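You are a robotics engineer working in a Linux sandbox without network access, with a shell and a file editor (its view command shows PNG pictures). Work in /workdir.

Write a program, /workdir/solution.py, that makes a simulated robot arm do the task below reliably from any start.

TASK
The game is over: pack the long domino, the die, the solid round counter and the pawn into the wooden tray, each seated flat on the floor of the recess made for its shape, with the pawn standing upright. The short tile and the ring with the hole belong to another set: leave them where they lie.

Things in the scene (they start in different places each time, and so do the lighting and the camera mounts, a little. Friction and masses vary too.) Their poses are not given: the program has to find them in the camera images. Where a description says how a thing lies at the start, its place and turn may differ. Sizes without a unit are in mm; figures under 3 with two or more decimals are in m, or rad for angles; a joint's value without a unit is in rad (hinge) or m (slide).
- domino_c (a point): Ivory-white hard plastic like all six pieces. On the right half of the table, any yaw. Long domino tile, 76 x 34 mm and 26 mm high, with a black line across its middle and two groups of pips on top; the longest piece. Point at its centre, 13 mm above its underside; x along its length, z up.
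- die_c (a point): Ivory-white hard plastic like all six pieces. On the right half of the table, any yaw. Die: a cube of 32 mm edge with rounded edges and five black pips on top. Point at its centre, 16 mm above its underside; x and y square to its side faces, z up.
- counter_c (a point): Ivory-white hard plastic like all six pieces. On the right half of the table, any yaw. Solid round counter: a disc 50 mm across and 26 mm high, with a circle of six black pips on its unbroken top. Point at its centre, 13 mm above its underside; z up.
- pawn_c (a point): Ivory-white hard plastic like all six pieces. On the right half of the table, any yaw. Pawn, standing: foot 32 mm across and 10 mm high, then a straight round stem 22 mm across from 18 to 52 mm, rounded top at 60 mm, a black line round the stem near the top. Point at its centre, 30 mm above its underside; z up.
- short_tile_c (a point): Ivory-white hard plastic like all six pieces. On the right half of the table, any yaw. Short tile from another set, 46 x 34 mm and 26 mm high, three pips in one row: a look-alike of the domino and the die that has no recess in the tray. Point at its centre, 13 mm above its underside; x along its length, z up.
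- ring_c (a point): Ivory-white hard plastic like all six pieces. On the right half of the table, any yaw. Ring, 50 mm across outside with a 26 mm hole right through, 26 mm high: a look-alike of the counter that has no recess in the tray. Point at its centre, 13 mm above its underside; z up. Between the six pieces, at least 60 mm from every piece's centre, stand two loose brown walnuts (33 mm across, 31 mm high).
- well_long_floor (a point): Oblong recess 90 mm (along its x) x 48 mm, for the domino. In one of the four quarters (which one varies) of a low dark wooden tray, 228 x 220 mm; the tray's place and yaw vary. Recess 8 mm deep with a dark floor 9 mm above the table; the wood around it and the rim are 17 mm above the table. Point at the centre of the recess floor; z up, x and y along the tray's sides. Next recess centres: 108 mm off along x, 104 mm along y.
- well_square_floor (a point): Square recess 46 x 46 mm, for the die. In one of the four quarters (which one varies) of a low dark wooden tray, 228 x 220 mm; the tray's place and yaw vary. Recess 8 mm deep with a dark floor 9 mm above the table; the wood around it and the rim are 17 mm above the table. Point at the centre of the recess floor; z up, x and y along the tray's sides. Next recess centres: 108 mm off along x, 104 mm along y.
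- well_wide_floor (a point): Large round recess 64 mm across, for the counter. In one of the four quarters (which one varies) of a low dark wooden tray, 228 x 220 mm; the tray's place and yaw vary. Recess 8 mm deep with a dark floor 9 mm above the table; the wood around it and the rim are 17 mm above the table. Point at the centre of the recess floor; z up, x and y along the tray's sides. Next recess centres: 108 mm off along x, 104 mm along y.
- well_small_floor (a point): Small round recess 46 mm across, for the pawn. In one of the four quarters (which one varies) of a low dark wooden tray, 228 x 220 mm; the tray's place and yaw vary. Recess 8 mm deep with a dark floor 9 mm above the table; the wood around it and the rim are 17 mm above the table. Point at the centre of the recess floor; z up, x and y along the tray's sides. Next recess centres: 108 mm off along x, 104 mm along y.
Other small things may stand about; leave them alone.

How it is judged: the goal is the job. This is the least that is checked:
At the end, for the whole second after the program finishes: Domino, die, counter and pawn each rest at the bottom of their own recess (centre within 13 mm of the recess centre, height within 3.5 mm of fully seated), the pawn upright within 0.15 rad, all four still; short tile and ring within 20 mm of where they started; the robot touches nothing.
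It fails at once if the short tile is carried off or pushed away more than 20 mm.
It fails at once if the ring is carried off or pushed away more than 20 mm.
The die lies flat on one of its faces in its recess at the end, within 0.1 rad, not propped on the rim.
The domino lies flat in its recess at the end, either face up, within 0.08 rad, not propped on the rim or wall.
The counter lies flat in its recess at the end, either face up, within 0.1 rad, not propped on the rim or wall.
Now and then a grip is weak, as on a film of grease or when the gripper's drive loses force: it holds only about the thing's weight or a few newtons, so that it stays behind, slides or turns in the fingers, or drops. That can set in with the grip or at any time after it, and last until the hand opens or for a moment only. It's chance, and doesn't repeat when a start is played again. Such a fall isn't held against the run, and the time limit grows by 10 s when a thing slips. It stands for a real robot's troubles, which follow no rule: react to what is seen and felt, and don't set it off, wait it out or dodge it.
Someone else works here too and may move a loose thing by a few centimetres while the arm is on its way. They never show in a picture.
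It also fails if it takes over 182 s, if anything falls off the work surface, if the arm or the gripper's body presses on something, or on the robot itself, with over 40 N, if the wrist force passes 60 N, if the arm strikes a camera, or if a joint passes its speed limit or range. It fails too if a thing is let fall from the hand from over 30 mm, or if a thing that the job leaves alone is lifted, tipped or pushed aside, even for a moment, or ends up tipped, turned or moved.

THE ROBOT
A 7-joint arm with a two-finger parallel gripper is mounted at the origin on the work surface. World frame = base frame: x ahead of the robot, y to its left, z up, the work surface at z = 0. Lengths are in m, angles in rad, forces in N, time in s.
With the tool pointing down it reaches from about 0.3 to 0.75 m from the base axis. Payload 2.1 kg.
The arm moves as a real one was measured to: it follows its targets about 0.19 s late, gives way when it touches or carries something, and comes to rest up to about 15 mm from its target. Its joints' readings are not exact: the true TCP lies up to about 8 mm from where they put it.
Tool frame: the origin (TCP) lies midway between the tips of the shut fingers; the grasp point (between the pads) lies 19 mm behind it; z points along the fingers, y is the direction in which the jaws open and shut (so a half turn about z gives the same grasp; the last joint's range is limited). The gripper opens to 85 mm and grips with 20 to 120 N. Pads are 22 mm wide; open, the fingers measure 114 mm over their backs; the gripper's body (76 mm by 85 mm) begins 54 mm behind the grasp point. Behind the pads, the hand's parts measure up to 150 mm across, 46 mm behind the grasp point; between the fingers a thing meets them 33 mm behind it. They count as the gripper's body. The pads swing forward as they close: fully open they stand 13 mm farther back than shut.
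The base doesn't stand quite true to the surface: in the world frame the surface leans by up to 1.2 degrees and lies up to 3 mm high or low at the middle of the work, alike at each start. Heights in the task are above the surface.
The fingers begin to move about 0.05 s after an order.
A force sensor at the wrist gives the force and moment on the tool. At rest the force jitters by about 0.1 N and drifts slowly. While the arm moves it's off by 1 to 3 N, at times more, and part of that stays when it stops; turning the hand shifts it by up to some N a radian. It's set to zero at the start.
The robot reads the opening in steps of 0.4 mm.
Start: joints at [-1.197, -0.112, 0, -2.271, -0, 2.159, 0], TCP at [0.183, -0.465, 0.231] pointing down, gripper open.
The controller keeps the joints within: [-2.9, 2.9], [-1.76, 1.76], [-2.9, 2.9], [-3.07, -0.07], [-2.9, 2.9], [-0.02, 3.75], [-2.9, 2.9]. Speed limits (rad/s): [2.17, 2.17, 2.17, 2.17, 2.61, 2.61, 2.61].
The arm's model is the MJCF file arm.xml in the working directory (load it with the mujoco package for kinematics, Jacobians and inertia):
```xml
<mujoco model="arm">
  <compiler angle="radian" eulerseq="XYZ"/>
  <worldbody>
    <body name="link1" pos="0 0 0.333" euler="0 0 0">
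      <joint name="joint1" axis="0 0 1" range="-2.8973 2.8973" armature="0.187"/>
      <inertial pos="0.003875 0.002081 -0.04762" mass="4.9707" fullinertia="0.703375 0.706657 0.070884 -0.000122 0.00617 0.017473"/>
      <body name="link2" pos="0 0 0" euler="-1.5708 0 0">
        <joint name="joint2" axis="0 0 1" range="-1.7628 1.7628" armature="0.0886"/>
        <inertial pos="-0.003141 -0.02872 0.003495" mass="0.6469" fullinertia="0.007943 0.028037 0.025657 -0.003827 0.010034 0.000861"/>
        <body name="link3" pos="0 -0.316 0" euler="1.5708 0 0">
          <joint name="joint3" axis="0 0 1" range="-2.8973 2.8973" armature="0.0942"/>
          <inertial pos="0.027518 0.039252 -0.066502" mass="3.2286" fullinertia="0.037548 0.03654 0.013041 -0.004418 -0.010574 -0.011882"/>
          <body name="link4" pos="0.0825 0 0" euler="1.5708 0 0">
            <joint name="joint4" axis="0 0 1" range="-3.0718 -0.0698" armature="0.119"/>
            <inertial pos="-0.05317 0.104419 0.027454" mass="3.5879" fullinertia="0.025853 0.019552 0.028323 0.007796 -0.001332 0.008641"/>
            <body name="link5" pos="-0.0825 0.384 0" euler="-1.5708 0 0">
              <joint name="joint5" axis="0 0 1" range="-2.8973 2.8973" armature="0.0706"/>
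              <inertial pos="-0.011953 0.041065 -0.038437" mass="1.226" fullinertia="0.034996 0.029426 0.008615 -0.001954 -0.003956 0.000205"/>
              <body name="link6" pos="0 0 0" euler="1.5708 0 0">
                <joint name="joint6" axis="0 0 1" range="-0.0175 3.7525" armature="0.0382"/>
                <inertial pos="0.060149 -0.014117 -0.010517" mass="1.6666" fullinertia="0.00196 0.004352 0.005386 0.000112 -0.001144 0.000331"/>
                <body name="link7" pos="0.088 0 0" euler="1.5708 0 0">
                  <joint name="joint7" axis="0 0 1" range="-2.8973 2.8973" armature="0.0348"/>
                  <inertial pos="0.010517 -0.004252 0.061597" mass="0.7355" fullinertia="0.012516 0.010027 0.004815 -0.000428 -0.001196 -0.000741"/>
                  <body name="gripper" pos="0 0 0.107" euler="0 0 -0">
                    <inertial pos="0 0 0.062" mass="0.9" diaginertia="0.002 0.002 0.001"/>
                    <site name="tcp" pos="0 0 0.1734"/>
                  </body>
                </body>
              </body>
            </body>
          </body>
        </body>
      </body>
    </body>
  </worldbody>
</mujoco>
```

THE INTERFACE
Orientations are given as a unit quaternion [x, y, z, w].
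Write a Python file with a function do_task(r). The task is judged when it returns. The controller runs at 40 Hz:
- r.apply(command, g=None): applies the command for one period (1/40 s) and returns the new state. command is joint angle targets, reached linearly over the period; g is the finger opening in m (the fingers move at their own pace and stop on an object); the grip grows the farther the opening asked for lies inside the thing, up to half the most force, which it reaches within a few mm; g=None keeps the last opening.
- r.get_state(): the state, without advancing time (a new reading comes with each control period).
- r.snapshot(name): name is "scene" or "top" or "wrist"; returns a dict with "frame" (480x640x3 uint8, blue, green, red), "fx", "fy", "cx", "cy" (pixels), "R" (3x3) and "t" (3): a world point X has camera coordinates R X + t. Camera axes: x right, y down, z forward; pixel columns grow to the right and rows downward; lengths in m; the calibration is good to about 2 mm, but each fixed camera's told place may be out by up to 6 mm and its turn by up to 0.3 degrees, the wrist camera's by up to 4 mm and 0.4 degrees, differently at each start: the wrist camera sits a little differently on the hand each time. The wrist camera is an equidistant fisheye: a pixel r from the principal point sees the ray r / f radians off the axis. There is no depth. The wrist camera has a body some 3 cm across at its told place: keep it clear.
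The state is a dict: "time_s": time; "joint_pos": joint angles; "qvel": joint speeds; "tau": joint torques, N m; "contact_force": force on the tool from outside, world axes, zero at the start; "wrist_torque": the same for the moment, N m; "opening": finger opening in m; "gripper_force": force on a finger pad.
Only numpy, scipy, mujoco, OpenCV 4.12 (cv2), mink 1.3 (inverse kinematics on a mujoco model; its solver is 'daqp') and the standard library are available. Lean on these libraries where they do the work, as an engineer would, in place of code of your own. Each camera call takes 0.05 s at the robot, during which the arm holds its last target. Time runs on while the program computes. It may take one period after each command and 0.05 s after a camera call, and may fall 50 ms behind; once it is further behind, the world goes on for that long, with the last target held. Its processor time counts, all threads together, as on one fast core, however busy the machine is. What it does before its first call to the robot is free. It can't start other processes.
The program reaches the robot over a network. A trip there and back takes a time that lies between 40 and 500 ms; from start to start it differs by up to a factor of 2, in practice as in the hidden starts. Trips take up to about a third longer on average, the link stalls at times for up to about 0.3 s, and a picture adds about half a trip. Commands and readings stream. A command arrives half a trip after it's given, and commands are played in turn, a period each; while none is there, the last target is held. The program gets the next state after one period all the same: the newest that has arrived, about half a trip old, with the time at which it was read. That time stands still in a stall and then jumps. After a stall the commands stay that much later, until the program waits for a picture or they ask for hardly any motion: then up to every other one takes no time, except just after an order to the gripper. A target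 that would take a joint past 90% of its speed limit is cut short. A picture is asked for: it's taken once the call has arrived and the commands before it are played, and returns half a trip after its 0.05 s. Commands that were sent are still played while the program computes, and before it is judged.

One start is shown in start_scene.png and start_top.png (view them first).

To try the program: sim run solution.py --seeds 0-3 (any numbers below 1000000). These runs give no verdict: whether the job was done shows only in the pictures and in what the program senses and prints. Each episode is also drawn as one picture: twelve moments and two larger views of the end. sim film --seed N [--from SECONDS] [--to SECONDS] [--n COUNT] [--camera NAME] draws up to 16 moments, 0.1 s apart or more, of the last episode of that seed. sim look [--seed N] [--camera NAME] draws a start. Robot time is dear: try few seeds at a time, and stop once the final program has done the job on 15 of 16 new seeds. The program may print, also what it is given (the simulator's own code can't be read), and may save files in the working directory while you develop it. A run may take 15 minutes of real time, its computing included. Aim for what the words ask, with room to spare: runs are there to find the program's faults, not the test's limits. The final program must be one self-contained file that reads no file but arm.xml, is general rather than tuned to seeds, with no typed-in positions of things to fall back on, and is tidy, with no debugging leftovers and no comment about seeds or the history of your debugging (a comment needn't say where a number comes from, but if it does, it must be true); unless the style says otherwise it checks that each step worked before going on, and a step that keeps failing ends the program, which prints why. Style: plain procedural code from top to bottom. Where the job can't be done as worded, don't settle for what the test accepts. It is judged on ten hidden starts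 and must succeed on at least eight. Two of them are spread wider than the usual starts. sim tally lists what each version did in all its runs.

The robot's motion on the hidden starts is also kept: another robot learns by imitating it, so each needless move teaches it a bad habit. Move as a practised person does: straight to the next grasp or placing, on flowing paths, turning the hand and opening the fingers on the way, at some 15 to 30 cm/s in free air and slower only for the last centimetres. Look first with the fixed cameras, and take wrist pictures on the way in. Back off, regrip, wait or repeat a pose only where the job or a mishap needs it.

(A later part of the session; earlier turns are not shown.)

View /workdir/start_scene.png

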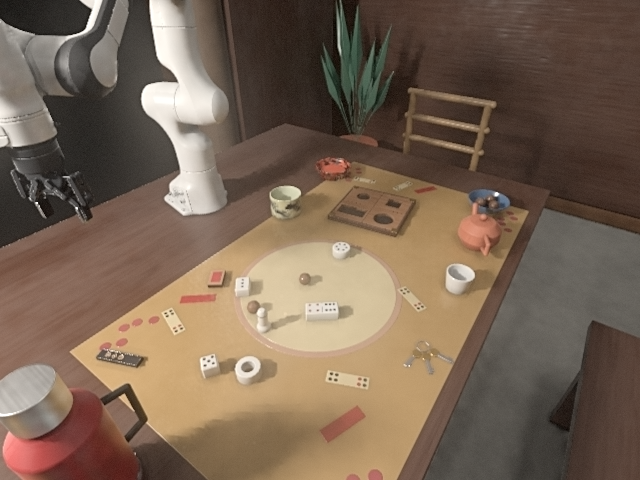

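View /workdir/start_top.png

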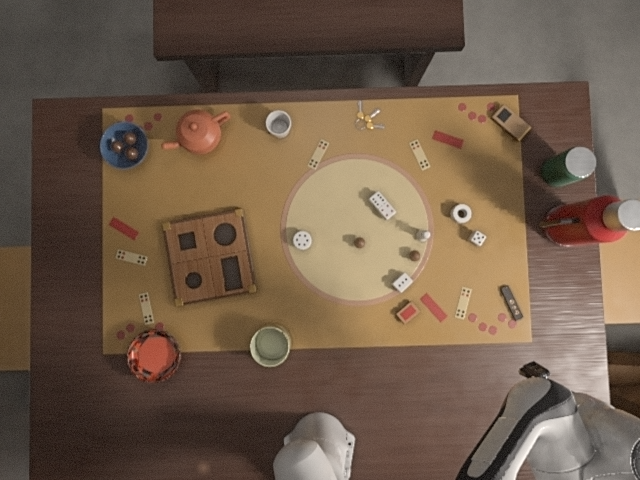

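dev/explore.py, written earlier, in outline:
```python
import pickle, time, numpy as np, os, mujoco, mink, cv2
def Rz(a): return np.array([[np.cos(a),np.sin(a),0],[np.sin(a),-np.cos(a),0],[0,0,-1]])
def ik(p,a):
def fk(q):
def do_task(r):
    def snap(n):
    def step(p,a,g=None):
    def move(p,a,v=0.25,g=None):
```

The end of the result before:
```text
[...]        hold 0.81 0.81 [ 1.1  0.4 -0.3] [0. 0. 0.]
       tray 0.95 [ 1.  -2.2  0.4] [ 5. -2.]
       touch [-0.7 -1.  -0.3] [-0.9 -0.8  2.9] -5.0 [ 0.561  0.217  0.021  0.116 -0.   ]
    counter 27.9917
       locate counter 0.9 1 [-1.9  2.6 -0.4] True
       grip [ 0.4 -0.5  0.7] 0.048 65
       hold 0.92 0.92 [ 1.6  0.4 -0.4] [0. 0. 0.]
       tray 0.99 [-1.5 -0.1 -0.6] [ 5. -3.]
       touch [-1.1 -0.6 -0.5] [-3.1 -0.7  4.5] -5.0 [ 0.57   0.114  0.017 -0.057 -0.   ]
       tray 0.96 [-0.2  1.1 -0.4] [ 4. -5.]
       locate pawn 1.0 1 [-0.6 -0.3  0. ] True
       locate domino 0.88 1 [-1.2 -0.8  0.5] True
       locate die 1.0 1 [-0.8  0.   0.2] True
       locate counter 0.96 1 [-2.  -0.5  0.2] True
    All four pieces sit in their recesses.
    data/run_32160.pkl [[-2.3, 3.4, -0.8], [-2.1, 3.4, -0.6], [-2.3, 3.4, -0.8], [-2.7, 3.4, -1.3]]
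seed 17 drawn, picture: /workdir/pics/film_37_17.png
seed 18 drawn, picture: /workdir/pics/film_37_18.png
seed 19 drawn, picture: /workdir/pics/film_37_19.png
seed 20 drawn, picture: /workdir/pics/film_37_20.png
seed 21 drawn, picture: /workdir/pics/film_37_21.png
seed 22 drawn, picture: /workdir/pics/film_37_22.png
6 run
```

```bash
cd /workdir; python - <<'E'
import pickle,numpy as np,sys
sys.path.insert(0,'dev')
from explore import fk
for f,a,b in (('29785',-290,-20),('24711',-125,-60)):
  log,pics=pickle.load(open(f'data/run_{f}.pkl','rb'));print(f)
  for l in log[a:a+90:3]+log[a+90:b:12]:print(round(l[2]['time_s'],2),round(l[1][2],4),np.round(fk(l[2]['joint_pos']),4),l[3],round(l[2]['opening'],4),round(l[2]['gripper_force'],1),np.round(l[2]['contact_force'],1))
E
sim film --seed 19 --from 27 --to 35 --n 12 --camera wrist
```

```text
29785
27.06 0.0288 [0.4095 0.3166 0.0753] 0.02 0.0319 14.6 [ 0.2 -0.4 -0.5]
27.12 0.0247 [0.4092 0.3164 0.0651] 0.02 0.0319 14.6 [ 0.  -0.3 -1.1]
27.12 0.0225 [0.4092 0.3164 0.0651] 0.02 0.0319 14.6 [ 0.  -0.3 -1.1]
27.29 0.0206 [0.4087 0.316  0.0371] 0.02 0.0319 14.6 [-0.1 -0.6 -1.3]
27.37 0.0188 [0.4084 0.3157 0.0289] 0.02 0.0319 14.6 [-0.4  0.3 -1.5]
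27.45 0.0174 [0.4083 0.3157 0.0242] 0.02 0.0319 14.6 [ 0.   0.  -1.5]
27.52 0.0172 [0.4087 0.316  0.023 ] 0.02 0.0319 14.6 [ 0.1 -0.1 -1.2]
27.59 0.0172 [0.4094 0.3165 0.0233] 0.02 0.0319 14.6 [ 0.  -0.3 -0.6]
27.66 0.0172 [0.4099 0.3169 0.0237] 0.02 0.0319 14.6 [ 0.   0.2 -0.4]
27.71 0.0172 [0.4101 0.317  0.0235] 0.02 0.0319 14.6 [ 0.   0.2 -0.4]
27.75 0.0172 [0.4101 0.317  0.0228] 0.02 0.0319 14.6 [-0.2 -0.  -0.5]
27.88 0.0172 [0.41   0.3169 0.0193] 0.02 0.0319 15.8 [-0.7 -0.1  1. ]
27.98 0.0172 [0.41   0.317  0.0189] 0.02 0.0319 15.8 [-0.  -0.2 -0.2]
28.02 0.0172 [0.41   0.317  0.0188] 0.02 0.0319 16.0 [-0.4 -0.4  0.8]
28.12 0.0171 [0.41   0.317  0.0188] 0.02 0.0319 16.0 [-0.6 -0.4  0.8]
28.18 0.0157 [0.41   0.317  0.0188] 0.02 0.0319 16.0 [-0.4 -0.2  1. ]
28.25 0.0139 [0.41   0.317  0.0188] 0.02 0.0319 14.9 [-0.4 -0.3  0.7]
28.34 0.0121 [0.41   0.317  0.0188] 0.02 0.0319 14.7 [-0.3 -0.4  0.8]
28.4 0.0112 [0.41   0.317  0.0188] 0.02 0.0319 14.7 [-0.4 -0.2  0.9]
28.48 0.0123 [0.4101 0.317  0.0182] 0.02 0.0319 14.7 [-0.7  0.1  1.8]
28.57 0.0191 [0.4102 0.3171 0.0162] 0.02 0.0319 14.7 [-0.2 -0.   1.1]
28.65 0.0202 [0.4102 0.3171 0.0146] 0.048 0.0319 14.7 [-0.5 -0.   1.2]
28.73 0.0202 [0.4103 0.3172 0.0135] 0.048 0.0319 14.7 [-0.5 -0.3  0.3]
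28.8 0.0202 [0.4103 0.3172 0.0134] 0.048 0.0319 14.8 [-0.3 -0.7  0.7]
28.88 0.0202 [0.4106 0.3175 0.0149] 0.048 0.0319 15.2 [-0.6  0.7 -1. ]
28.92 0.0202 [0.4103 0.3172 0.017 ] 0.048 0.033 5.2 [-3.1  4.1 -4.6]
28.99 0.0202 [0.4101 0.3171 0.0166] 0.048 0.0361 64.2 [ 0.4  1.6 -3.7]
29.1 0.0202 [0.4101 0.3171 0.0166] 0.048 0.0361 63.2 [ 0.2  1.6 -3.8]
29.18 0.0202 [0.4101 0.3171 0.0166] 0.048 0.0361 63.2 [ 0.2  1.5 -3.8]
29.24 0.0202 [0.4101 0.3171 0.0166] 0.048 0.0361 63.2 [ 0.2  1.5 -3.8]
29.32 0.0202 [0.4101 0.3171 0.0166] 0.048 0.0361 63.2 [ 0.2  1.7 -3.8]
29.59 0.0202 [0.4101 0.3171 0.0166] 0.048 0.0361 63.2 [ 0.2  1.6 -3.9]
29.91 0.0249 [0.4101 0.3171 0.0166] 0.048 0.0361 63.2 [ 0.2  1.4 -3.8]
30.22 0.0282 [0.4102 0.3172 0.0168] 0.048 0.0361 63.0 [  1.9   2.9 -12.7]
30.52 0.0282 [0.4101 0.3171 0.0167] 0.048 0.0361 62.7 [ 2.9  3.6 -9.8]
30.82 0.0282 [0.4101 0.3171 0.0167] 0.048 0.0361 62.7 [ 3.   3.7 -9.8]
31.09 0.0282 [0.4101 0.3171 0.0167] 0.048 0.0361 62.7 [ 2.9  3.6 -9.9]
31.4 0.036 [0.4101 0.3171 0.0167] 0.048 0.0361 62.7 [ 2.9  3.8 -9.9]
31.72 0.0362 [0.4102 0.3171 0.017 ] 0.048 0.0361 61.7 [  4.9   5.7 -20.7]
32.02 0.0362 [0.4101 0.3171 0.0169] 0.048 0.0361 62.3 [  3.6   4.5 -14.7]
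32.25 0.0362 [0.4101 0.3171 0.0169] 0.048 0.0361 62.3 [  3.7   4.5 -14.8]
32.58 0.0362 [0.4101 0.3171 0.0169] 0.048 0.0361 62.3 [  3.7   4.6 -14.6]
32.91 0.0442 [0.4101 0.3171 0.0169] 0.048 0.0361 62.3 [  3.4   4.4 -14.7]
33.19 0.0442 [0.4101 0.3171 0.0169] 0.048 0.0361 61.9 [  5.8   6.3 -19.4]
33.52 0.0442 [0.4102 0.3171 0.017 ] 0.048 0.0361 61.7 [  5.4   5.8 -21.7]
24711
18.45 0.0532 [0.4926 0.1458 0.099 ] 0.02 0.0315 22.7 [-0.3 -0.3  0.3]
18.52 0.0417 [0.4923 0.1458 0.0984] 0.02 0.0315 22.7 [ 0.1 -0.2  0.4]
18.54 0.0327 [0.4922 0.1457 0.0981] 0.02 0.0315 22.7 [-0.5 -0.2  0.4]
18.58 0.0266 [0.4923 0.1458 0.0967] 0.02 0.0315 22.7 [-0.6 -0.2  0.8]
18.66 0.0233 [0.4924 0.1458 0.0909] 0.02 0.0315 22.7 [-0.   0.1  1.5]
18.8 0.0213 [0.4915 0.1456 0.0693] 0.02 0.0315 22.7 [-0.7  0.4 -0.2]
18.87 0.0195 [0.4913 0.1455 0.0578] 0.02 0.0315 22.7 [-1.3  0.  -0.3]
18.98 0.0176 [0.491  0.1454 0.0391] 0.02 0.0315 22.7 [-0.7 -0.9 -0.7]
19.06 0.0157 [0.4907 0.1453 0.0301] 0.02 0.0315 22.7 [-0.3 -0.3 -1.4]
19.13 0.0138 [0.4907 0.1453 0.0245] 0.02 0.0315 22.7 [-0.6  0.1 -1.3]
19.2 0.012 [0.4909 0.1453 0.0221] 0.02 0.0315 22.7 [-0.5 -0.2 -0.5]
19.27 0.0101 [0.4915 0.1455 0.0213] 0.02 0.0315 23.3 [-1.2 -0.4  2.1]
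19.32 0.01 [0.492  0.1456 0.0212] 0.048 0.0315 23.3 [-1.1 -0.   2.4]
19.4 0.0146 [0.4925 0.1458 0.021 ] 0.048 0.0315 23.5 [-0.7 -0.1  2.9]
19.5 0.02 [0.4929 0.1459 0.0198] 0.048 0.0315 23.1 [-0.6 -0.3  2.7]
19.58 0.0212 [0.493  0.1459 0.0182] 0.048 0.0315 22.8 [-0.8 -0.4  2.5]
19.66 0.0212 [0.493  0.1459 0.0163] 0.048 0.0315 22.8 [-0.8 -0.6  2.5]
19.73 0.0212 [0.493  0.1459 0.0145] 0.048 0.0315 22.8 [-0.5 -0.4  2.5]
19.8 0.0212 [0.493  0.1462 0.0132] 0.048 0.0349 61.5 [ 0.2 -2.3  7.8]
19.87 0.0212 [0.4932 0.1462 0.0135] 0.048 0.0349 62.0 [  5.2   0.9 -16.9]
19.94 0.0212 [0.4931 0.1461 0.0134] 0.048 0.0349 62.0 [  6.    0.9 -14.8]
20.02 0.0212 [0.4929 0.1461 0.0131] 0.048 0.0349 61.5 [ 3.2  0.1 -1.9]
20.07 0.0212 [0.493  0.1461 0.0133] 0.048 0.0349 61.7 [ 3.9  0.3 -7. ]
20.14 0.0212 [0.493  0.1461 0.0133] 0.048 0.0349 61.7 [ 3.9  0.3 -7.2]
20.24 0.0212 [0.493  0.1461 0.0133] 0.048 0.0349 61.7 [ 4.   0.3 -7.1]
20.32 0.0212 [0.493  0.1461 0.0133] 0.048 0.0349 61.7 [ 4.1  0.4 -7.1]
20.33 0.0212 [0.493  0.1461 0.0133] 0.048 0.0349 61.7 [ 4.   0.4 -7. ]
20.38 0.0212 [0.493  0.1461 0.0133] 0.048 0.0349 61.7 [ 4.1  0.4 -7.2]
20.46 0.0212 [0.493  0.1461 0.0133] 0.048 0.0349 61.7 [ 3.9  0.4 -7.3]
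20.62 0.0212 [0.493  0.1461 0.0133] 0.048 0.0349 61.7 [ 4.   0.3 -7.2]
picture: /workdir/pics/part_1_19.png
```

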